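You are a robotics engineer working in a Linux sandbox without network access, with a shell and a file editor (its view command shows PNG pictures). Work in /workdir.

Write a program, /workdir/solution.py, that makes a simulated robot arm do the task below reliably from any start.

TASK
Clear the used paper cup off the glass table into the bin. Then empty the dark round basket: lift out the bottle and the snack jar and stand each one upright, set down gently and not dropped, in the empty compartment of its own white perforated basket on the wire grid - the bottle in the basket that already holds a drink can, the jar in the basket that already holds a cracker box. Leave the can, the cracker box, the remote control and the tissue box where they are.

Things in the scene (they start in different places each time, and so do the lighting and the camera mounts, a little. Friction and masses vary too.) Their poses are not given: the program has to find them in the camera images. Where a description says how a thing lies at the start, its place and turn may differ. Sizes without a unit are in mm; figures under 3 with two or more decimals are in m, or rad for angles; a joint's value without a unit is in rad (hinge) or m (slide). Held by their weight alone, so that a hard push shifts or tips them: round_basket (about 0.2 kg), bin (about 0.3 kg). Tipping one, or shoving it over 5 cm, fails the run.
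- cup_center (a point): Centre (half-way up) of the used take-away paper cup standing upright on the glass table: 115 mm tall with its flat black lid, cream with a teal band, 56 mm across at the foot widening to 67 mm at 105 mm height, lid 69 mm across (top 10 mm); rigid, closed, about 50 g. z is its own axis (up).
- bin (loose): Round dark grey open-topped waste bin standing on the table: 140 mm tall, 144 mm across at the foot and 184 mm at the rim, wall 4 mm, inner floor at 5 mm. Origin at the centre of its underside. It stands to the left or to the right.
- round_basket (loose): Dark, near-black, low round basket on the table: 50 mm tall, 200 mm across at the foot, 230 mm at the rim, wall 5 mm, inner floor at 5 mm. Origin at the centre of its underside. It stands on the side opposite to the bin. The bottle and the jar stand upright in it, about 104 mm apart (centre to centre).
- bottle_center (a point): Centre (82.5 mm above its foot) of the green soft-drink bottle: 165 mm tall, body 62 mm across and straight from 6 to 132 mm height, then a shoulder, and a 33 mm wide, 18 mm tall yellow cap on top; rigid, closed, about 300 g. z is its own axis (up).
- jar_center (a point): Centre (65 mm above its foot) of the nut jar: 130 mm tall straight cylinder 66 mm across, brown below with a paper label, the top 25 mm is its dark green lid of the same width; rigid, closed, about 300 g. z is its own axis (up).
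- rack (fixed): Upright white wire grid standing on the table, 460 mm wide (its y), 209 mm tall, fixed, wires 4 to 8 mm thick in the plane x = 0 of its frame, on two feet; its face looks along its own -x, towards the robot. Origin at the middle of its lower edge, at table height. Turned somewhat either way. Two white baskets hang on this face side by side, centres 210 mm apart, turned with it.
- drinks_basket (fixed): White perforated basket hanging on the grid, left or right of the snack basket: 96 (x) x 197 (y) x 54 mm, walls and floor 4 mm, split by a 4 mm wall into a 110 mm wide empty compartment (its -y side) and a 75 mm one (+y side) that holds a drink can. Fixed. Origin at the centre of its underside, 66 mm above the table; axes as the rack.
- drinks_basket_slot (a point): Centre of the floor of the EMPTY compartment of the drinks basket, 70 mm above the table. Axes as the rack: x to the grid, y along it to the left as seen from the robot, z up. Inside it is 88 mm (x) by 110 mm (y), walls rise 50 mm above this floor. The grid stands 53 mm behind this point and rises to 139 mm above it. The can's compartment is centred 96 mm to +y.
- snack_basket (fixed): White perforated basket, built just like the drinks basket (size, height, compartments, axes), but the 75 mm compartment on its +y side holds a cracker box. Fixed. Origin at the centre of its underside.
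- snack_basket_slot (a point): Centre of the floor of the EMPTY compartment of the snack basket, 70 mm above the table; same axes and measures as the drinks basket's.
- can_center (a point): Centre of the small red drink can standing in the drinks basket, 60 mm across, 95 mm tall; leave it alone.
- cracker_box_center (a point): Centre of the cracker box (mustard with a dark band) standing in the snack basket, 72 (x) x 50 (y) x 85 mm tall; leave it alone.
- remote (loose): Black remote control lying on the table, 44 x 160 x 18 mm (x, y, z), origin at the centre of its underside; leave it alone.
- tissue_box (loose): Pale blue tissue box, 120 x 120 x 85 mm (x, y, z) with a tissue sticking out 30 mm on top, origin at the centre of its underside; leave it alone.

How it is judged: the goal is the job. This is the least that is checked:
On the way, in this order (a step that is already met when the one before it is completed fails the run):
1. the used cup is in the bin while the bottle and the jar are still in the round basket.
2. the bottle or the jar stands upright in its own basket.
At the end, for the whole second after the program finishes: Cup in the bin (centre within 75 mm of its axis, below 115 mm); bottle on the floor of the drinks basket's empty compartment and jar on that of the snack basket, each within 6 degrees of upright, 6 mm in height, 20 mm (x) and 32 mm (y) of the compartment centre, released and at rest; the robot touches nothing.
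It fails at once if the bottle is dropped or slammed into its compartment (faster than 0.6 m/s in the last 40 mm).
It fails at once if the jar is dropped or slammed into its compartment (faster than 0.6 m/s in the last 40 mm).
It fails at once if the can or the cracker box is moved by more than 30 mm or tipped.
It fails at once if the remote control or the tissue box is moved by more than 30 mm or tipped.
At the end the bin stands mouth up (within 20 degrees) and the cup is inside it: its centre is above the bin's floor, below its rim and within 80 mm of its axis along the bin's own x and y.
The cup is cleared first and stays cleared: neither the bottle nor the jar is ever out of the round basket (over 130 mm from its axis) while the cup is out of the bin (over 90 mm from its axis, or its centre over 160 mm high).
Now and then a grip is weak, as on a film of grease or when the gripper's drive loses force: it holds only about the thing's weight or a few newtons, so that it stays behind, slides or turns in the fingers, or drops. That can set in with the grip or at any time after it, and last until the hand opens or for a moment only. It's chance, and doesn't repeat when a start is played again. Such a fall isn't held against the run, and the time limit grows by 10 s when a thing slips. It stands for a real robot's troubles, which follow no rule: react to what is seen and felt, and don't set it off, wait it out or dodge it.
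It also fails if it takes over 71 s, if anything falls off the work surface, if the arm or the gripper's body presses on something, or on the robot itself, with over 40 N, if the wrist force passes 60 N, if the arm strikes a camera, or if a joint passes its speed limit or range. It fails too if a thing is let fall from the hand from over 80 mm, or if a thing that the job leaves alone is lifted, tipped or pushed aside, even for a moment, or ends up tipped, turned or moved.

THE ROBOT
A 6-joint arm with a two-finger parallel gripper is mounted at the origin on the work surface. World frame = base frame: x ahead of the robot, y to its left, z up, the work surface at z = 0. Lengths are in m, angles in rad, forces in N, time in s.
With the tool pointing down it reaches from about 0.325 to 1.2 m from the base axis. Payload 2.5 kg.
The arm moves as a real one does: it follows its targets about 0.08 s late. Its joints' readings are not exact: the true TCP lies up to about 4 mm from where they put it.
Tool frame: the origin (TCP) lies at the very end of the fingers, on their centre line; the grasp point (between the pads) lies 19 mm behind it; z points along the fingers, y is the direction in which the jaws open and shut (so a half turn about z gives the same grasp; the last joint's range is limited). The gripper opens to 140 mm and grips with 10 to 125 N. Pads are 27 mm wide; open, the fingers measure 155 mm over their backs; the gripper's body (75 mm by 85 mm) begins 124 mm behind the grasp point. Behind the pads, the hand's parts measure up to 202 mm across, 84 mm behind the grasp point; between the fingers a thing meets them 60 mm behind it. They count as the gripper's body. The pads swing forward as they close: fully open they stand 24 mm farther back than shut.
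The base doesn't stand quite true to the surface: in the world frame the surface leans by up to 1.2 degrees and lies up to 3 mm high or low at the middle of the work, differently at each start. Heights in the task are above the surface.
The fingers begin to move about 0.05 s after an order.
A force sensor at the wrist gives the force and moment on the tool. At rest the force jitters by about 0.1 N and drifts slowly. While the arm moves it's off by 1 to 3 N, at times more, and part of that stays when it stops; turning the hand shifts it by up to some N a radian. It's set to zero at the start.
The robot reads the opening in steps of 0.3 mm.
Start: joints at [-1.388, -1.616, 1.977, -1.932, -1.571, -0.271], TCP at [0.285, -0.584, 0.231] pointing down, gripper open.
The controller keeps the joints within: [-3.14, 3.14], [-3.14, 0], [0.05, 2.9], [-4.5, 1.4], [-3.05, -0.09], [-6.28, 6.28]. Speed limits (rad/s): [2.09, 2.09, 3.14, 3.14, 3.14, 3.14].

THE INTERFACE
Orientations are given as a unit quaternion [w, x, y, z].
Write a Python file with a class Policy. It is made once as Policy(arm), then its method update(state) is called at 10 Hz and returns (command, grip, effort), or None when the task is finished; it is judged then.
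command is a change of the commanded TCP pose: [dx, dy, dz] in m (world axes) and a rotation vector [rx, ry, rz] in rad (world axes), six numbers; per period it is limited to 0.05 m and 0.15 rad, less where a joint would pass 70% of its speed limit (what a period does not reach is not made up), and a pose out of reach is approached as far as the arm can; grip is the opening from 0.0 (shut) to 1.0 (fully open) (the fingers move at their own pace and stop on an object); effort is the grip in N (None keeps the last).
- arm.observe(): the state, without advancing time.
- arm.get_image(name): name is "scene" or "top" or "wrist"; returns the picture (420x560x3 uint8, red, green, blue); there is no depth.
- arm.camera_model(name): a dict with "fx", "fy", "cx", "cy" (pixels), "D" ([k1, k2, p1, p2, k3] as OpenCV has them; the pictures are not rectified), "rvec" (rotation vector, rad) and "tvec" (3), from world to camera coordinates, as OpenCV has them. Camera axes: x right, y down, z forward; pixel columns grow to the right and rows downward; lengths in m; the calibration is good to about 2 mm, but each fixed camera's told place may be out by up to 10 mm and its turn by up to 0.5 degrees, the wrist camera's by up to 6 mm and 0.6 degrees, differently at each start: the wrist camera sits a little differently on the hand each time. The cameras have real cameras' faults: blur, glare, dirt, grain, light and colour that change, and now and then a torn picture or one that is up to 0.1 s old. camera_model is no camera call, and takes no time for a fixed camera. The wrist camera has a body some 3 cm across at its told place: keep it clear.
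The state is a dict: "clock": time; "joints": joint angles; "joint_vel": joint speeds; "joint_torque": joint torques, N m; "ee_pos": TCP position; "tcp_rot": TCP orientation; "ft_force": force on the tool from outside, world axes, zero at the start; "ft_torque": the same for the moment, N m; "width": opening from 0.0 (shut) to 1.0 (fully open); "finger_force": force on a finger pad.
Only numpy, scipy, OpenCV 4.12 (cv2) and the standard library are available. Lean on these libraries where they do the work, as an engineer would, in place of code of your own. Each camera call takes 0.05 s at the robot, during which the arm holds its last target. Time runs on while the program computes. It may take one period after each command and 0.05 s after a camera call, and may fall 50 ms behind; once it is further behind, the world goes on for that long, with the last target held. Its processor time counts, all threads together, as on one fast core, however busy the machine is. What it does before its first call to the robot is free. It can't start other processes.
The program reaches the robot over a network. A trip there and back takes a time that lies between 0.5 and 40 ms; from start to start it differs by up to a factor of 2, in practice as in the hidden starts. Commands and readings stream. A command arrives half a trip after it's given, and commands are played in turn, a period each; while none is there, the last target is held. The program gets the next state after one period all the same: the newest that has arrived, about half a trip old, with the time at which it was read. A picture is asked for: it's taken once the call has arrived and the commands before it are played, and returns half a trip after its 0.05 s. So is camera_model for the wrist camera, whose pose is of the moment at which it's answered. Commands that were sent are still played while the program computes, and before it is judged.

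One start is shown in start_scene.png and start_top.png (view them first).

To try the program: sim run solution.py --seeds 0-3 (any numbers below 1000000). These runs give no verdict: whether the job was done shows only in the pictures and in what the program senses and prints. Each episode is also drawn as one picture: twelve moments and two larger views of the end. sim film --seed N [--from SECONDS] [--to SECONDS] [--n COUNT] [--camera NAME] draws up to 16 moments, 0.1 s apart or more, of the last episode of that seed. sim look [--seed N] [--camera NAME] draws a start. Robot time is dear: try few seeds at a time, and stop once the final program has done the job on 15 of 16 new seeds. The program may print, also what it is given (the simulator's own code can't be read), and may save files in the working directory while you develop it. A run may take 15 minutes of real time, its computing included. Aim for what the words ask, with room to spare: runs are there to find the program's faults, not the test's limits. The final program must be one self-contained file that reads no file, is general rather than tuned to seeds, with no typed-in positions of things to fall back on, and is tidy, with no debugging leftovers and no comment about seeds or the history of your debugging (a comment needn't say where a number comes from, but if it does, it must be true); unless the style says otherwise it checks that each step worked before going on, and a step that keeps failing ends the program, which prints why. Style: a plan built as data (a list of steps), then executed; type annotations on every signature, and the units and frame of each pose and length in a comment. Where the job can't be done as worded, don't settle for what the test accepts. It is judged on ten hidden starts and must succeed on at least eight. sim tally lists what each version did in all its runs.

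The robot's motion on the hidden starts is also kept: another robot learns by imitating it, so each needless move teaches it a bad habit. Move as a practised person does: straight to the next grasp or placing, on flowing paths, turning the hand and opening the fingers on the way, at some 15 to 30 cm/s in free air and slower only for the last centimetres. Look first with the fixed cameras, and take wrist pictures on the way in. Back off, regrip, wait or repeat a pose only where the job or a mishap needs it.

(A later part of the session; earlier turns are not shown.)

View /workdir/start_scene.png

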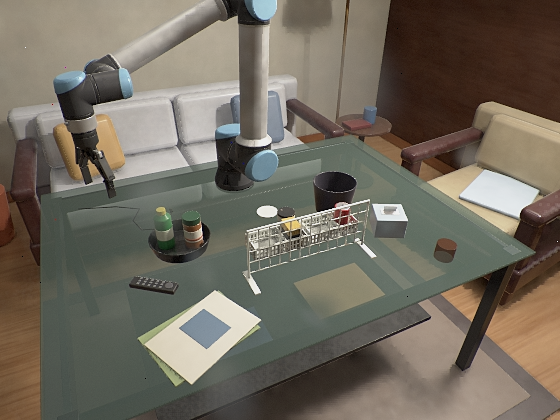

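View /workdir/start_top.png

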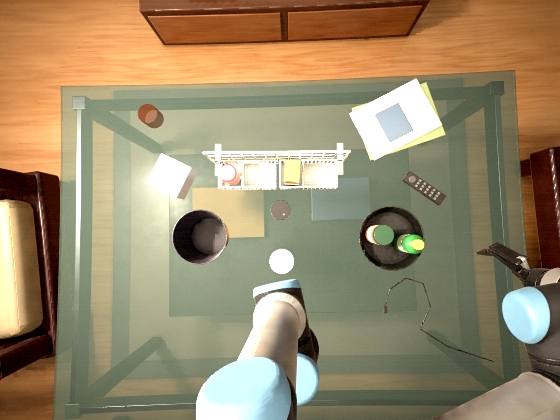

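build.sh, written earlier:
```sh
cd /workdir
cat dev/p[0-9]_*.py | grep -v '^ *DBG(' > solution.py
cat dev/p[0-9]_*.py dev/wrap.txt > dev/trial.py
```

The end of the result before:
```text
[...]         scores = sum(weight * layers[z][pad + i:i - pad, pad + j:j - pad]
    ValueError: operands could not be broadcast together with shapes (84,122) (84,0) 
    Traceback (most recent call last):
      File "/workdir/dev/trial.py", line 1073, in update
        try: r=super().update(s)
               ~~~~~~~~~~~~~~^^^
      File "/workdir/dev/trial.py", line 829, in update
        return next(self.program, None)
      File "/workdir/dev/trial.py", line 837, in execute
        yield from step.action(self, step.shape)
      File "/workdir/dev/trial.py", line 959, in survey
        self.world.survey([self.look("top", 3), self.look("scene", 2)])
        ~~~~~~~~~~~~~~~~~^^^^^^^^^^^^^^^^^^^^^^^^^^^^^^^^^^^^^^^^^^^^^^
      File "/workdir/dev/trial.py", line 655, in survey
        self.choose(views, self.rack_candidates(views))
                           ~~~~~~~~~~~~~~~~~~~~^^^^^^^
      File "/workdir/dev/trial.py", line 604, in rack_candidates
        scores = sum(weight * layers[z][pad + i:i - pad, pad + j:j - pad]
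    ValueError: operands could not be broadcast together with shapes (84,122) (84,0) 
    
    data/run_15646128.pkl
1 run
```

```bash
cd /workdir; rm data/run_*; sed -i 's/step, pad = 0.005, 54/step, pad = 0.005, 58/' dev/p4_world.py; export OMP_NUM_THREADS=1 OPENBLAS_NUM_THREADS=1; python3 dev/t_survey.py 'data/s??.pkl' | grep -oE "^data/s...pkl [0-9.]+s|FAIL.*|:rack \[[^]]*\]|:cup \[[^]]*\]|:bin \[[^]]*\]|s:rack None" | tr '\n' ' ' | sed 's/data/\n/g'; sh dev/build.sh; sim run dev/trial.py --seeds 0; python3 dev/show.py data/run_*.pkl 0 80
```

```text

/s00.pkl 1.21s :rack [1.26 0.65] :bin [1.27 0.68 0.  ] :cup [0.98 0.61 0.19] 
/s01.pkl 1.11s :rack [0.63 0.34] :bin [1.34 0.6  0.  ] :cup [1.32 0.54 0.11] 
/s02.pkl 1.09s :rack [1.13 0.47] :bin [1.28 0.   0.  ] :cup [0.93 0.57 0.14] 
/s03.pkl 0.79s :rack [1.1  1.06] :bin [1.43 0.82 0.  ] :cup [0.95 0.56 0.27] 
/s04.pkl 0.96s :rack [1.06 0.84] :bin [1.2 0.  0. ] :cup [1.07 0.52 0.28] 
/s05.pkl 0.93s :rack [1.17 1.08] :bin [1.33 0.71 0.56] :cup [1.15 0.6  0.16] 
/s06.pkl 0.92s :rack [1.   0.94] :bin [1.41 0.81 0.  ] :cup [0.77 0.54 0.46] 
/s07.pkl 0.91s :rack [1.2  0.48] :bin [1.41 0.   0.  ] :cup [0.88 0.33 0.13] 
/s08.pkl 0.92s :rack [0.67 0.07] :bin [1.06 0.49 0.  ] :cup [0.99 0.34 0.23] 
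/s09.pkl 0.89s :rack [0.99 0.43] :bin [1.41 0.7  0.6 ] :cup [0.92 0.3  0.29] 
/s10.pkl 1.18s :rack [1.11 1.11] :bin [1.37 0.   0.  ] :cup [1.23 0.56 0.43] 
/s11.pkl 1.16s :rack [0.76 0.  ] :bin [1.25 0.   0.  ] :cup [0.66 0.33 0.26] 
/s12.pkl 1.14s :rack [1.17 1.05] :bin [1.29 0.52 0.  ] :cup [0.91 0.54 0.21] 
/s13.pkl 1.13s :rack [1.25 1.17] :bin [1.12 0.   0.  ] :cup [0.84 0.53 0.37] 
/s14.pkl 1.11s :rack [1.29 1.26] :bin [1.27 0.53 0.  ] :cup [1.06 0.56 0.37] 
/s15.pkl 1.36s :rack [1.11 0.98] :bin [1.33 0.54 0.  ] :cup [1.12 0.56 0.  ] 
/s16.pkl 1.22s :rack [1.11 0.42] :bin [1.17 0.49 0.  ] :cup [0.98 0.46 0.25] 
/s17.pkl 1.19s :rack [1.06 0.93] :bin [1.49 0.   0.  ] :cup [1.39 0.55 0.24] 
/s18.pkl 0.82s :rack [0.72 0.  ] :bin [1.17 0.51 0.  ] :cup [1.13 0.62 0.25] 
/s19.pkl 0.85s :rack [1.14 0.45] :bin [1.42 0.82 0.64] :cup [1.1  0.54 0.36] seed 0: ran (27.14 s, 0.2 s of it while the program computed)
  peaks (forces smoothed over 0.04 s; joint_speed as a share of its limit): {'wrist_N': 22.67, 'joint_speed': 0.32}
  printed:
    done in 25.7 s
    data/run_15750890.pkl
seed 0 drawn, picture: /workdir/pics/film_24_0.png
1 run
2.5 w:cup 0.77/1.0(0.9,0.9) w:rack None w:rack None
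2.9 w:cup 0.71/1.0(0.7,0.6)
4.9 :route [[0.533, -0.102, 0.209], [0.523, -0.149, 0.258], [0.492, -0.288, 0.257]]
5.6 w:load 0.66/0.7(-0.4,0.3) w:bin 0.55/0.5(-2.2,-1.0)
6.0 w:load 0.70/0.7(-0.3,0.5) w:bin 0.73/0.6(-0.3,-0.2)
7.9 :touch [0.279, -0.292, 0.324]
8.5 w:cup 0.62/1.0(-0.4,0.0) :route [[0.492, -0.286, 0.148], [0.339, 0.358, 0.21]]
10.9 w:bott 0.65/0.9(2.0,2.2) w:roun 0.71/0.8(0.3,2.0)
11.3 w:bott 0.68/1.0(1.7,0.3)
13.4 :route [[0.337, 0.354, 0.24], [0.446, 0.189, 0.263], [0.641, 0.161, 0.262]]
14.8 w:load 0.68/0.8(0.2,0.3) w:rack 0.54/0.3(-1.0,-0.4) w:rack 0.48/0.7(-1.4,-0.2)
15.2 w:load 0.61/0.8(-0.0,0.8) w:rack 0.69/0.4(0.3,-0.0) w:rack 0.60/0.7(-0.9,0.2)
16.5 :touch [-0.263, -0.021, -0.363]
17.2 w:bott 0.70/1.0(0.3,-0.3) :route [[0.641, 0.162, 0.27], [0.539, 0.276, 0.271], [0.437, 0.391, 0.178]]
18.5 w:jar 0.72/0.7(-0.5,1.2) w:roun 0.69/0.8(-0.1,-0.0)
18.8 w:jar 0.75/1.0(0.1,0.3)
20.9 :route [[0.435, 0.39, 0.214], [0.611, -0.065, 0.263], [0.647, -0.047, 0.233]]
22.8 w:load 0.48/0.8(0.0,0.2) w:rack 0.59/0.9(-0.1,-1.2) w:rack 0.46/0.4(-1.6,-1.1)
23.2 w:load 0.47/0.8(0.6,0.1) w:rack 0.62/0.7(0.4,0.1) w:rack 0.45/0.2(-0.2,0.2)
24.5 :touch [0.335, -0.076, 0.418]
25.2 w:jar 0.59/0.9(-0.2,0.6)
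0.01 [ 0.285 -0.584  0.231] 0.2308 [-0.1 -0.   0. ] w140.0 f0.0 cpu1111 0
0.63 [ 0.285 -0.584  0.231] 0.2295 [-0.4 -0.  -0.6] w132.2 f0.0 cpu0 0
0.73 [ 0.287 -0.58   0.231] 0.2269 [-1.4 -1.4 -0.3] w107.4 f0.0 cpu0 0
0.83 [ 0.292 -0.571  0.229] 0.2235 [-2.6 -1.9  0.3] w104.9 f0.0 cpu0 0
0.93 [ 0.3   -0.555  0.226] 0.2197 [-1.2 -1.4 -1.8] w104.9 f0.0 cpu0 0
1.03 [ 0.311 -0.535  0.223] 0.2159 [-0.6  0.9  1.4] w104.9 f0.0 cpu0 0
1.13 [ 0.322 -0.512  0.219] 0.2120 [-0.2  1.1 -0.5] w104.9 f0.0 cpu0 0
1.23 [ 0.334 -0.489  0.215] 0.2082 [-1.4  0.9 -0.3] w104.9 f0.0 cpu0 0
1.33 [ 0.346 -0.466  0.212] 0.2044 [-4.1  0.4 -0.8] w104.9 f0.0 cpu0 0
1.43 [ 0.358 -0.443  0.208] 0.2005 [-1.4 -1.7 -0.9] w104.9 f0.0 cpu0 0
1.53 [ 0.37  -0.42   0.204] 0.1967 [-3.7  1.1 -1. ] w104.9 f0.0 cpu2 0
1.63 [ 0.382 -0.397  0.2  ] 0.1929 [-2.5 -0.2  1.9] w104.9 f0.0 cpu1 0
1.73 [ 0.394 -0.374  0.196] 0.1890 [-1.7  0.9  0. ] w104.9 f0.0 cpu0 0
1.83 [ 0.406 -0.351  0.192] 0.1852 [-3.5 -0.2  0.1] w104.9 f0.0 cpu0 0
1.93 [ 0.418 -0.328  0.189] 0.1813 [-1.9 -0.8  0.7] w104.9 f0.0 cpu0 0
2.03 [ 0.43  -0.305  0.185] 0.1775 [-2.2 -0.3  0.4] w104.9 f0.0 cpu0 0
2.13 [ 0.441 -0.282  0.181] 0.1737 [-5.3 -1.1  1.2] w104.9 f0.0 cpu0 0
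2.23 [ 0.453 -0.259  0.177] 0.1698 [-4.7 -0.8  0.7] w104.9 f0.0 cpu0 0
2.33 [ 0.465 -0.235  0.173] 0.1660 [-4.3  0.5  0.4] w104.9 f0.0 cpu0 0
2.43 [ 0.477 -0.212  0.169] 0.1622 [-4.1 -1.7 -2. ] w104.9 f0.0 cpu1 0
2.53 [ 0.489 -0.189  0.166] 0.1583 [-9.  -3.   0.3] w104.9 f0.0 cpu81 0
2.69 [ 0.502 -0.164  0.161] 0.1532 [-7.1 -4.8  0. ] w104.9 f0.0 cpu0 0
2.79 [ 0.512 -0.144  0.158] 0.1457 [-4.6 -2.6 -1.5] w104.9 f0.0 cpu0 0
2.89 [ 0.522 -0.125  0.152] 0.1349 [-5.3 -4.6  1.4] w104.9 f0.0 cpu53 0
3.06 [ 0.53  -0.109  0.143] 0.1226 [-5.4 -4.   2.6] w104.9 f0.0 cpu0 0
3.16 [ 0.533 -0.104  0.133] 0.1105 [-6.  -3.2 -0.4] w104.9 f0.0 cpu0 0
3.26 [ 0.534 -0.101  0.121] 0.0998 [-4.7 -3.1  0.3] w104.9 f0.0 cpu0 0
3.36 [ 0.534 -0.101  0.109] 0.0903 [-5.8 -4.8 -0.7] w104.9 f0.0 cpu0 0
3.46 [ 0.534 -0.101  0.099] 0.0826 [-5.7 -3.4  0.1] w104.9 f0.0 cpu0 0
3.56 [ 0.534 -0.101  0.089] 0.0772 [-5.1 -5.  -0.8] w104.9 f0.0 cpu0 0
3.66 [ 0.533 -0.101  0.082] 0.0747 [-6.3 -3.9 -0.9] w104.9 f0.0 cpu0 0
3.76 [ 0.533 -0.101  0.077] 0.0739 [-5.4 -3.7 -0.1] w104.9 f0.0 cpu0 0
3.86 [ 0.533 -0.101  0.075] 0.0739 [-5.6 -3.8 -0.5] w97.0 f0.0 cpu0 0
3.96 [ 0.533 -0.101  0.074] 0.0739 [-5.8 -3.5 -0.3] w72.2 f0.0 cpu0 0
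4.06 [ 0.534 -0.101  0.074] 0.0739 [-6.1 -3.1  2.6] w68.1 f20.0 cpu0 0
4.16 [ 0.534 -0.101  0.074] 0.0750 [-6.1 -3.3  2.5] w68.1 f20.0 cpu1 1
4.26 [ 0.534 -0.101  0.074] 0.0783 [-5.6 -3.8 -0.5] w68.1 f20.4 cpu0 1
4.36 [ 0.533 -0.101  0.076] 0.0864 [-5.9 -3.7 -1.6] w68.1 f20.5 cpu0 1
4.46 [ 0.533 -0.101  0.08 ] 0.0997 [-5.  -3.1 -2.2] w68.1 f20.5 cpu0 1
4.56 [ 0.533 -0.101  0.089] 0.1183 [-5.1 -2.3 -2.6] w68.1 f20.5 cpu1 1
4.66 [ 0.533 -0.101  0.102] 0.1399 [-5.  -4.7 -2.1] w68.1 f20.5 cpu0 1
4.76 [ 0.533 -0.101  0.121] 0.1629 [-6.3 -4.8 -0.6] w68.1 f20.5 cpu1 1
4.86 [ 0.534 -0.102  0.143] 0.1852 [-4.7 -4.9 -1.2] w68.1 f20.5 cpu14 1
4.96 [ 0.534 -0.102  0.166] 0.2060 [-5.2 -3.6  0.2] w68.1 f20.5 cpu0 1
5.06 [ 0.533 -0.105  0.188] 0.2247 [-5.7 -4.6 -1.6] w68.1 f20.5 cpu0 1
5.16 [ 0.532 -0.111  0.208] 0.2400 [-7.4 -4.3 -3.2] w68.1 f20.5 cpu0 1
5.26 [ 0.529 -0.122  0.227] 0.2509 [-5.  -4.3  0.3] w68.1 f20.5 cpu0 1
5.36 [ 0.526 -0.137  0.241] 0.2563 [-5.5 -2.8  0.5] w68.1 f20.5 cpu2 1
5.46 [ 0.522 -0.156  0.251] 0.2579 [-6.6 -3.5  0.9] w68.1 f20.5 cpu0 1
5.56 [ 0.517 -0.177  0.256] 0.2576 [-5.2 -3.1  1.7] w68.1 f20.5 cpu56 1
5.72 [ 0.512 -0.201  0.258] 0.2573 [-4.7 -3.2  0.7] w68.1 f20.5 cpu1 1
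5.82 [ 0.507 -0.222  0.258] 0.2552 [-5.4 -4.7  0.1] w68.1 f20.5 cpu0 1
5.92 [ 0.502 -0.244  0.257] 0.2499 [-4.8 -4.7  0.9] w68.1 f20.5 cpu0 1
6.02 [ 0.497 -0.264  0.254] 0.2398 [-5.8 -4.   0.7] w68.1 f20.5 cpu50 1
6.18 [ 0.494 -0.279  0.248] 0.2266 [-5.9 -3.3  2. ] w68.1 f20.5 cpu1 1
6.28 [ 0.492 -0.285  0.238] 0.2120 [-7.4 -4.5  0.4] w68.1 f20.5 cpu1 1
6.38 [ 0.492 -0.287  0.225] 0.1975 [-6.  -4.6 -0.2] w68.1 f20.5 cpu1 1
6.48 [ 0.492 -0.287  0.21 ] 0.1830 [-7.  -4.4 -0.7] w68.1 f20.5 cpu0 1
6.58 [ 0.492 -0.287  0.195] 0.1686 [-6.9 -4.7 -0.9] w68.1 f20.5 cpu0 1
6.68 [ 0.492 -0.286  0.181] 0.1542 [-3.7 -4.   0.4] w68.1 f20.5 cpu1 1
6.78 [ 0.492 -0.286  0.167] 0.1397 [-6.2 -4.5 -1. ] w68.1 f20.5 cpu0 1
6.88 [ 0.492 -0.286  0.152] 0.1253 [-4.7 -3.7  1.4] w68.1 f20.5 cpu0 1
6.98 [ 0.492 -0.286  0.138] 0.1118 [-5.3 -3.6  0.1] w68.1 f20.5 cpu0 1
7.08 [ 0.492 -0.286  0.123] 0.1001 [-5.5 -3.5 -0.1] w68.1 f20.5 cpu0 1
7.18 [ 0.492 -0.285  0.11 ] 0.0918 [-6.3 -2.9  0.1] w68.1 f20.5 cpu2 1
7.28 [ 0.492 -0.285  0.099] 0.0862 [-5.6 -3.8 -1.6] w68.1 f20.5 cpu0 1
7.38 [ 0.492 -0.285  0.091] 0.0829 [-5.8 -3.4 -0.7] w68.1 f20.5 cpu0 1
7.48 [ 0.492 -0.285  0.086] 0.0805 [-5.6 -3.2 -1. ] w68.1 f20.5 cpu1 1
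7.58 [ 0.492 -0.285  0.083] 0.0785 [-5.1 -3.5 -1.1] w68.1 f20.5 cpu2 1
7.68 [ 0.492 -0.285  0.08 ] 0.0766 [-6.3 -3.6 -0.5] w68.1 f20.5 cpu2 1
7.78 [ 0.492 -0.285  0.078] 0.0747 [-5.3 -3.1 -0.8] w68.1 f20.5 cpu0 1
7.88 [ 0.492 -0.285  0.077] 0.0767 [-7.9 -1.1 21.1] w68.1 f21.7 cpu0 0
7.98 [ 0.492 -0.285  0.076] 0.0767 [-6.5 -3.6 -0.6] w76.0 f0.0 cpu0 0
8.08 [ 0.492 -0.285  0.077] 0.0787 [-5.4 -3.4  0.3] w91.1 f0.0 cpu0 0
8.18 [ 0.492 -0.285  0.077] 0.0846 [-5.7 -3.3 -0.2] w91.1 f0.0 cpu0 0
8.28 [ 0.492 -0.285  0.08 ] 0.0966 [-5.3 -3.5 -1. ] w91.1 f0.0 cpu0 0
8.38 [ 0.492 -0.285  0.087] 0.1124 [-6.3 -4.1 -0.2] w91.1 f0.0 cpu0 0
8.48 [ 0.492 -0.285  0.099] 0.1286 [-6.4 -4.1  0.3] w91.1 f0.0 cpu59 0
8.64 [ 0.492 -0.285  0.116] 0.1414 [-5.8 -5.9 -2.3] w97.0 f0.0 cpu0 0
8.74 [ 0.491 -0.281  0.13 ] 0.1490 [-4.  -4.5  0.9] w98.0 f0.0 cpu0 0
8.84 [ 0.489 -0.271  0.142] 0.1532 [-6.2 -4.7 -0.2] w98.0 f0.0 cpu0 0
8.94 [ 0.484 -0.254  0.149] 0.1557 [-7.4 -5.5 -0.1] w98.0 f0.0 cpu0 0
9.04 [ 0.479 -0.23   0.154] 0.1582 [-6.4 -5.   1.9] w98.0 f0.0 cpu0 0
9.14 [ 0.473 -0.205  0.156] 0.1606 [-4.5 -4.   1.2] w98.0 f0.0 cpu0 0
9.24 [ 0.467 -0.179  0.159] 0.1631 [-5.3 -3.2 -1.1] w98.0 f0.0 cpu0 0
9.34 [ 0.461 -0.153  0.161] 0.1656 [-4.8 -3.1 -0.1] w98.0 f0.0 cpu1 0
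9.44 [ 0.455 -0.128  0.164] 0.1681 [-5.8 -2.6  2.2] w98.0 f0.0 cpu1 0
9.54 [ 0.449 -0.102  0.166] 0.1706 [-4.8 -3.3 -2.2] w98.0 f0.0 cpu0 0
9.64 [ 0.442 -0.076  0.169] 0.1731 [-2.7 -5.5  1.1] w98.0 f0.0 cpu0 0
9.74 [ 0.436 -0.05   0.171] 0.1756 [-5.2 -3.7 -0.2] w98.0 f0.0 cpu0 0
9.84 [ 0.43  -0.025  0.174] 0.1781 [-5.7 -2.5  1. ] w98.0 f0.0 cpu1 0
9.94 [0.424 0.001 0.176] 0.1806 [-6.4 -1.6 -1.5] w98.0 f0.0 cpu1 0
10.04 [0.418 0.027 0.178] 0.1831 [-5.2 -1.4 -1. ] w98.0 f0.0 cpu1 0
10.14 [0.412 0.053 0.181] 0.1856 [-4.8 -1.7 -2.2] w98.0 f0.0 cpu1 0
10.24 [0.406 0.078 0.183] 0.1880 [-8.3 -0.9  0.8] w98.0 f0.0 cpu1 0
10.34 [0.4   0.104 0.186] 0.1905 [-5.7 -4.  -1.4] w98.0 f0.0 cpu0 0
10.44 [0.394 0.13  0.188] 0.1930 [-6.2 -0.7  0.1] w98.0 f0.0 cpu0 0
10.54 [0.388 0.155 0.191] 0.1955 [-3.2 -4.   1. ] w98.0 f0.0 cpu2 0
10.64 [0.381 0.181 0.193] 0.1980 [-4.2 -5.9  0.1] w98.0 f0.0 cpu0 0
10.74 [0.375 0.207 0.196] 0.2005 [-4.2 -4.7  1. ] w98.0 f0.0 cpu0 0
10.84 [0.369 0.233 0.198] 0.2030 [-5.9 -4.5 -2. ] w98.0 f0.0 cpu1 0
10.94 [0.363 0.258 0.201] 0.2055 [-4.3 -4.1 -0.8] w98.0 f0.0 cpu91 0
11.11 [0.356 0.287 0.204] 0.2061 [-4.4 -6.7 -1.3] w98.0 f0.0 cpu0 0
11.21 [0.351 0.309 0.206] 0.2028 [-6.2 -0.6 -1.1] w98.0 f0.0 cpu0 0
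11.31 [0.345 0.33  0.205] 0.1937 [-5.6 -3.5  1.3] w98.0 f0.0 cpu54 0
11.47 [0.34  0.347 0.201] 0.1806 [-5.  -3.5 -0.3] w98.0 f0.0 cpu0 0
11.57 [0.338 0.353 0.192] 0.1654 [-6.1 -1.7  0.6] w98.0 f0.0 cpu1 0
11.67 [0.337 0.355 0.178] 0.1503 [-5.4 -3.2  1.3] w98.0 f0.0 cpu2 0
11.77 [0.336 0.356 0.163] 0.1359 [-5.6 -3.6  0.4] w98.0 f0.0 cpu4 0
11.87 [0.336 0.356 0.148] 0.1233 [-6.8 -3.1  0. ] w98.0 f0.0 cpu0 0
11.97 [0.336 0.355 0.134] 0.1140 [-4.9 -3.1 -0.9] w98.0 f0.0 cpu0 0
12.07 [0.336 0.355 0.122] 0.1082 [-5.  -2.6 -0.9] w98.0 f0.0 cpu0 0
12.17 [0.336 0.355 0.113] 0.1057 [-5.3 -2.8 -1.5] w98.0 f0.0 cpu0 0
12.27 [0.336 0.355 0.108] 0.1048 [-5.7 -2.  -0.6] w98.0 f0.0 cpu0 0
12.37 [0.336 0.355 0.106] 0.1048 [-5.3 -2.1 -0.7] w90.1 f0.0 cpu0 0
12.47 [0.336 0.355 0.105] 0.1048 [-3.8 -4.5  0.5] w65.3 f0.1 cpu0 0
12.57 [0.337 0.356 0.105] 0.1048 [-5.5 -2.1  2.5] w60.9 f20.4 cpu0 0
12.67 [0.337 0.356 0.105] 0.1060 [-5.6 -2.2  2.4] w60.9 f20.4 cpu0 1
12.77 [0.336 0.356 0.105] 0.1093 [-5.2 -2.1 -2.7] w60.9 f20.5 cpu0 1
12.87 [0.336 0.355 0.106] 0.1174 [-5.5 -2.5 -4.2] w60.9 f20.6 cpu2 1
12.97 [0.336 0.355 0.11 ] 0.1306 [-4.7 -2.7 -3.8] w60.9 f20.6 cpu0 1
13.07 [0.336 0.355 0.119] 0.1493 [-4.7 -1.8 -4.9] w60.9 f20.6 cpu0 1
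13.17 [0.336 0.355 0.133] 0.1708 [-5.7 -2.7 -4. ] w60.9 f20.6 cpu0 1
13.27 [0.336 0.355 0.152] 0.1938 [-6.6 -0.8 -4.7] w60.9 f20.6 cpu1 1
13.37 [0.336 0.355 0.174] 0.2146 [-4.7 -1.8 -5.4] w60.9 f20.7 cpu27 1
13.47 [0.337 0.354 0.196] 0.2309 [-6.7 -1.5 -2. ] w60.9 f20.7 cpu0 1
13.57 [0.339 0.35  0.216] 0.2404 [-6.2 -0.7 -3.5] w60.9 f20.7 cpu0 1
13.67 [0.344 0.342 0.231] 0.2455 [-5.7 -1.3 -2.4] w60.9 f20.7 cpu0 1
13.77 [0.354 0.328 0.241] 0.2484 [-6.6 -1.9 -0.6] w60.9 f20.7 cpu0 1
13.87 [0.366 0.31  0.246] 0.2512 [-6.8 -2.1 -3.1] w60.9 f20.7 cpu1 1
13.97 [0.379 0.289 0.249] 0.2541 [-7.  -2.2 -1.4] w60.9 f20.7 cpu0 1
14.07 [0.393 0.269 0.251] 0.2569 [-4.6 -0.3 -2. ] w60.9 f20.7 cpu0 1
14.17 [0.407 0.248 0.254] 0.2595 [-5.5 -0.8 -2.4] w60.9 f20.7 cpu0 1
14.27 [0.421 0.228 0.257] 0.2613 [-5.4 -4.1 -4.3] w60.9 f20.7 cpu0 1
14.37 [0.436 0.21  0.259] 0.2622 [-6.1 -2.7 -3.7] w60.9 f20.7 cpu0 1
14.47 [0.454 0.196 0.261] 0.2625 [-5.1 -2.7 -2.4] w60.9 f20.7 cpu1 1
14.57 [0.475 0.187 0.262] 0.2624 [-5.2 -3.7 -3. ] w60.9 f20.7 cpu0 1
14.67 [0.498 0.182 0.262] 0.2624 [-5.8 -2.8 -3.3] w60.9 f20.7 cpu0 1
14.77 [0.522 0.178 0.262] 0.2623 [-5.3 -1.3 -1.6] w60.9 f20.7 cpu90 1
14.93 [0.549 0.174 0.262] 0.2623 [-8.5 -2.  -4.4] w60.9 f20.7 cpu0 1
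15.03 [0.571 0.171 0.262] 0.2605 [-5.9 -2.6 -3.8] w60.9 f20.7 cpu0 1
15.13 [0.594 0.168 0.262] 0.2555 [-7.3 -1.3 -3.7] w60.9 f20.7 cpu1 1
15.23 [0.615 0.165 0.259] 0.2455 [-3.5 -1.2 -4. ] w60.9 f20.7 cpu99 1
15.39 [0.632 0.163 0.253] 0.2323 [-4.8 -3.  -1.4] w60.9 f20.7 cpu0 1
15.49 [0.638 0.163 0.243] 0.2175 [-4.8 -2.2 -1.9] w60.9 f20.7 cpu2 1
15.59 [0.64  0.163 0.23 ] 0.2037 [-3.8 -3.  -3.2] w60.9 f20.7 cpu1 1
15.69 [0.641 0.163 0.215] 0.1919 [-4.1 -2.7 -4.8] w60.9 f20.7 cpu0 1
15.79 [0.641 0.163 0.202] 0.1835 [-3.7 -1.6 -4.2] w60.9 f20.7 cpu0 1
15.89 [0.64  0.163 0.191] 0.1779 [-4.2 -1.8 -4.9] w60.9 f20.7 cpu0 1
15.99 [0.64  0.164 0.182] 0.1746 [-5.5 -1.8 -3.8] w60.9 f20.7 cpu2 1
16.09 [0.64  0.164 0.177] 0.1722 [-4.4 -1.5 -4. ] w60.9 f20.7 cpu0 1
16.19 [0.64  0.164 0.174] 0.1702 [-4.4 -2.1 -4.1] w60.9 f20.7 cpu0 1
16.29 [0.64  0.164 0.172] 0.1683 [-4.7 -2.4 -3.6] w60.9 f20.7 cpu2 1
16.39 [0.641 0.164 0.17 ] 0.1664 [-5.6 -2.5 -3.4] w60.9 f20.7 cpu0 1
16.49 [0.641 0.164 0.168] 0.1677 [-6.2 -3.9  9.3] w60.9 f21.6 cpu0 0
16.59 [0.641 0.164 0.167] 0.1677 [-5.3 -2.1 -0.8] w68.8 f0.0 cpu1 0
16.69 [0.641 0.164 0.168] 0.1700 [-5.3 -1.6  0.1] w83.8 f0.0 cpu0 0
16.79 [0.64  0.164 0.168] 0.1768 [-5.  -1.9 -0.6] w83.8 f0.0 cpu0 0
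16.89 [0.64  0.164 0.171] 0.1904 [-3.9 -2.3 -0.5] w83.8 f0.0 cpu2 0
16.99 [0.64  0.164 0.179] 0.2085 [-4.8 -2.3 -1.2] w83.8 f0.0 cpu0 0
17.09 [0.64  0.163 0.193] 0.2289 [-4.3 -2.5  0.2] w83.8 f0.0 cpu2 0
17.19 [0.641 0.163 0.211] 0.2471 [-4.4 -2.8 -0.6] w83.8 f0.0 cpu79 0
17.36 [0.64  0.164 0.233] 0.2608 [-5.6 -2.9 -2.8] w92.0 f0.0 cpu0 0
17.46 [0.638 0.166 0.248] 0.2678 [-4.2 -2.2 -0.8] w102.0 f0.0 cpu0 0
17.56 [0.632 0.173 0.261] 0.2703 [-4.6 -1.  -1.4] w102.0 f0.0 cpu0 0
17.66 [0.62  0.186 0.268] 0.2706 [-5.1 -0.4  1.1] w102.0 f0.0 cpu0 0
17.76 [0.605 0.203 0.27 ] 0.2708 [-5.7 -2.6 -1. ] w102.0 f0.0 cpu0 0
17.86 [0.588 0.222 0.271] 0.2696 [-4.1 -0.8 -0.4] w102.0 f0.0 cpu1 0
17.96 [0.571 0.241 0.271] 0.2653 [-6.5  1.1  2.4] w102.0 f0.0 cpu0 0
18.06 [0.554 0.259 0.269] 0.2565 [-5.7 -1.7  0.4] w102.0 f0.0 cpu0 0
18.16 [0.538 0.277 0.264] 0.2447 [-5.9 -2.6 -0.8] w102.0 f0.0 cpu0 0
18.26 [0.523 0.295 0.255] 0.2313 [-5.4 -2.5 -0.2] w102.0 f0.0 cpu0 0
18.36 [0.508 0.311 0.243] 0.2180 [-4.6 -2.2  2.9] w102.0 f0.0 cpu0 0
18.46 [0.493 0.328 0.23 ] 0.2047 [-5.6 -2.4 -0.1] w102.0 f0.0 cpu49 0
18.62 [0.477 0.346 0.215] 0.1912 [-3.7 -1.6  1.7] w102.0 f0.0 cpu0 0
18.72 [0.465 0.36  0.203] 0.1774 [-4.1 -1.4  0.4] w102.0 f0.0 cpu0 0
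18.82 [0.452 0.374 0.189] 0.1631 [-5.6  1.7  0.4] w102.0 f0.0 cpu47 0
18.98 [0.441 0.385 0.174] 0.1488 [-4.1 -2.7  1.3] w102.0 f0.0 cpu0 0
19.08 [0.438 0.39  0.161] 0.1348 [-6.4 -1.8 -1.4] w102.0 f0.0 cpu0 0
19.18 [0.436 0.391 0.147] 0.1211 [-6.6 -2.   1.1] w102.0 f0.0 cpu0 0
19.28 [0.435 0.392 0.133] 0.1082 [-6.2 -1.8 -0.7] w102.0 f0.0 cpu0 0
19.38 [0.435 0.392 0.119] 0.0967 [-5.1 -2.6 -1.1] w102.0 f0.0 cpu0 0
19.48 [0.435 0.392 0.107] 0.0880 [-5.8 -2.4 -0.3] w102.0 f0.0 cpu0 0
19.58 [0.435 0.392 0.096] 0.0823 [-4.3 -1.8 -0.8] w102.0 f0.0 cpu0 0
19.68 [0.435 0.392 0.087] 0.0798 [-5.4 -1.3 -1.3] w102.0 f0.0 cpu0 0
19.78 [0.435 0.392 0.082] 0.0790 [-4.9 -2.  -0.6] w102.0 f0.0 cpu0 0
19.88 [0.435 0.392 0.08 ] 0.0790 [-5.4 -2.1 -0.8] w94.2 f0.0 cpu0 0
19.98 [0.435 0.392 0.079] 0.0790 [-4.6 -3.3  0.3] w69.4 f0.2 cpu0 0
20.08 [0.435 0.392 0.079] 0.0790 [-5.5 -2.1  1.9] w65.3 f20.1 cpu1 0
20.18 [0.435 0.392 0.079] 0.0801 [-5.4 -2.1  1.7] w65.3 f20.1 cpu0 1
20.28 [0.435 0.392 0.079] 0.0834 [-5.  -2.1 -2.5] w65.3 f20.6 cpu0 1
20.38 [0.435 0.392 0.081] 0.0915 [-4.8 -2.  -3. ] w65.3 f20.6 cpu0 1
20.48 [0.435 0.392 0.085] 0.1048 [-5.7 -2.1 -3.2] w65.3 f20.7 cpu0 1
20.58 [0.435 0.392 0.093] 0.1234 [-4.2 -2.4 -3.5] w65.3 f20.7 cpu0 1
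20.68 [0.435 0.392 0.107] 0.1450 [-3.8 -2.3 -5.3] w65.3 f20.7 cpu0 1
20.78 [0.435 0.392 0.126] 0.1680 [-6.9 -3.4 -2.6] w65.3 f20.7 cpu0 1
20.88 [0.435 0.391 0.148] 0.1887 [-4.  -2.5 -3.6] w65.3 f20.7 cpu33 1
20.98 [0.436 0.39  0.17 ] 0.2049 [-4.9 -3.4 -2.8] w65.3 f20.7 cpu0 1
21.08 [0.437 0.387 0.19 ] 0.2142 [-4.2 -2.3 -1.8] w65.3 f20.7 cpu0 1
21.18 [0.441 0.377 0.206] 0.2191 [-4.8 -1.2 -1. ] w65.3 f20.7 cpu0 1
21.28 [0.447 0.36  0.215] 0.2216 [-5.1  0.8 -1.3] w65.3 f20.7 cpu0 1
21.38 [0.455 0.339 0.219] 0.2242 [-6.2 -0.5 -2.5] w65.3 f20.7 cpu0 1
21.48 [0.464 0.315 0.222] 0.2267 [-5.8 -2.3 -2.6] w65.3 f20.7 cpu2 1
21.58 [0.474 0.291 0.224] 0.2293 [-6.4 -0.5 -3. ] w65.3 f20.7 cpu0 1
21.68 [0.483 0.267 0.227] 0.2319 [-4.9  0.1 -2.5] w65.3 f20.7 cpu0 1
21.78 [0.492 0.243 0.229] 0.2344 [-4.3  0.6 -2.5] w65.3 f20.7 cpu0 1
21.88 [0.502 0.219 0.232] 0.2370 [-4.5 -1.9 -2.4] w65.3 f20.7 cpu0 1
21.98 [0.511 0.195 0.235] 0.2395 [-5.9 -2.2 -2.5] w65.3 f20.7 cpu0 1
22.08 [0.52  0.171 0.237] 0.2421 [-3.9 -3.1 -1.6] w65.3 f20.7 cpu2 1
22.18 [0.529 0.147 0.24 ] 0.2446 [-4.7 -1.4 -4.2] w65.3 f20.7 cpu0 1
22.28 [0.539 0.123 0.242] 0.2472 [-5.3 -1.6 -2.5] w65.3 f20.7 cpu0 1
22.38 [0.548 0.1   0.245] 0.2497 [-5.1 -0.3 -3.2] w65.3 f20.7 cpu0 1
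22.48 [0.557 0.076 0.247] 0.2523 [-6.5 -2.2 -1.9] w65.3 f20.7 cpu0 1
22.58 [0.566 0.052 0.25 ] 0.2549 [-6.4 -1.6 -2. ] w65.3 f20.7 cpu0 1
22.68 [0.576 0.028 0.252] 0.2574 [-6.1 -3.  -1.4] w65.3 f20.7 cpu0 1
22.78 [0.585 0.004 0.255] 0.2581 [-6.  -2.5 -4. ] w65.3 f20.7 cpu102 1
22.94 [ 0.595 -0.022  0.257] 0.2549 [-7.6  1.9 -1.9] w65.3 f20.8 cpu0 1
23.04 [ 0.605 -0.038  0.257] 0.2460 [-6.6 -3.2 -1.2] w65.3 f20.8 cpu0 1
23.14 [ 0.618 -0.05   0.253] 0.2333 [-5.9 -2.8 -0.5] w65.3 f20.8 cpu0 1
23.24 [ 0.631 -0.053  0.244] 0.2184 [-5.6 -2.9 -1.4] w65.3 f20.8 cpu89 1
23.41 [ 0.642 -0.05   0.23 ] 0.2035 [-5.1 -2.4  0.2] w65.3 f20.7 cpu0 1
23.51 [ 0.647 -0.048  0.216] 0.1885 [-4.9  0.5 -2.9] w65.3 f20.7 cpu0 1
23.61 [ 0.649 -0.047  0.201] 0.1745 [-3.8 -1.5 -3.1] w65.3 f20.7 cpu0 1
23.71 [ 0.649 -0.047  0.186] 0.1625 [-6.5 -2.3 -1.5] w65.3 f20.7 cpu0 1
23.81 [ 0.649 -0.046  0.173] 0.1539 [-3.4 -1.5 -3.3] w65.3 f20.7 cpu1 1
23.91 [ 0.649 -0.046  0.161] 0.1483 [-4.4 -2.6 -3.3] w65.3 f20.7 cpu0 1
24.01 [ 0.649 -0.046  0.153] 0.1450 [-5.4 -1.5 -3. ] w65.3 f20.7 cpu0 1
24.11 [ 0.649 -0.046  0.148] 0.1426 [-4.7 -1.  -2.9] w65.3 f20.7 cpu0 1
24.21 [ 0.649 -0.046  0.144] 0.1406 [-4.9 -1.9 -2.3] w65.3 f20.7 cpu0 1
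24.31 [ 0.649 -0.046  0.142] 0.1387 [-4.7 -2.3 -2.5] w65.3 f20.7 cpu0 1
24.41 [ 0.649 -0.046  0.14 ] 0.1368 [-5.1 -2.  -2.3] w65.3 f20.7 cpu0 1
24.51 [ 0.649 -0.046  0.139] 0.1389 [-10.1  -1.4  19.2] w65.3 f22.1 cpu0 0
24.61 [ 0.65  -0.046  0.138] 0.1389 [-4.8 -1.7 -0.2] w73.5 f0.0 cpu0 0
24.71 [ 0.649 -0.046  0.139] 0.1410 [-5.3 -1.9  0.3] w87.9 f0.0 cpu1 0
24.81 [ 0.649 -0.046  0.139] 0.1472 [-5.7 -1.6 -0.3] w87.9 f0.0 cpu0 0
24.91 [ 0.649 -0.046  0.142] 0.1598 [-5.4 -1.3 -1. ] w87.9 f0.0 cpu1 0
25.01 [ 0.649 -0.046  0.149] 0.1765 [-5.7 -3.2 -1.3] w87.9 f0.0 cpu0 0
25.11 [ 0.649 -0.046  0.162] 0.1952 [-5.  -1.9 -1.9] w87.9 f0.0 cpu1 0
25.21 [ 0.649 -0.047  0.179] 0.2119 [-3.6 -3.5  0.7] w87.9 f0.0 cpu57 0
25.37 [ 0.649 -0.047  0.199] 0.2244 [-5.6 -2.1 -1. ] w87.9 f0.0 cpu0 0
25.47 [ 0.649 -0.047  0.213] 0.2307 [-4.1 -1.3  0.2] w87.9 f0.0 cpu0 0
25.57 [ 0.649 -0.047  0.225] 0.2328 [-4.2 -2.4  0.2] w87.9 f0.0 cpu1 0
25.67 [ 0.649 -0.048  0.231] 0.2328 [-5.6 -1.8  0.9] w87.9 f0.0 cpu0 0
```

View /workdir/pics/film_24_0.png

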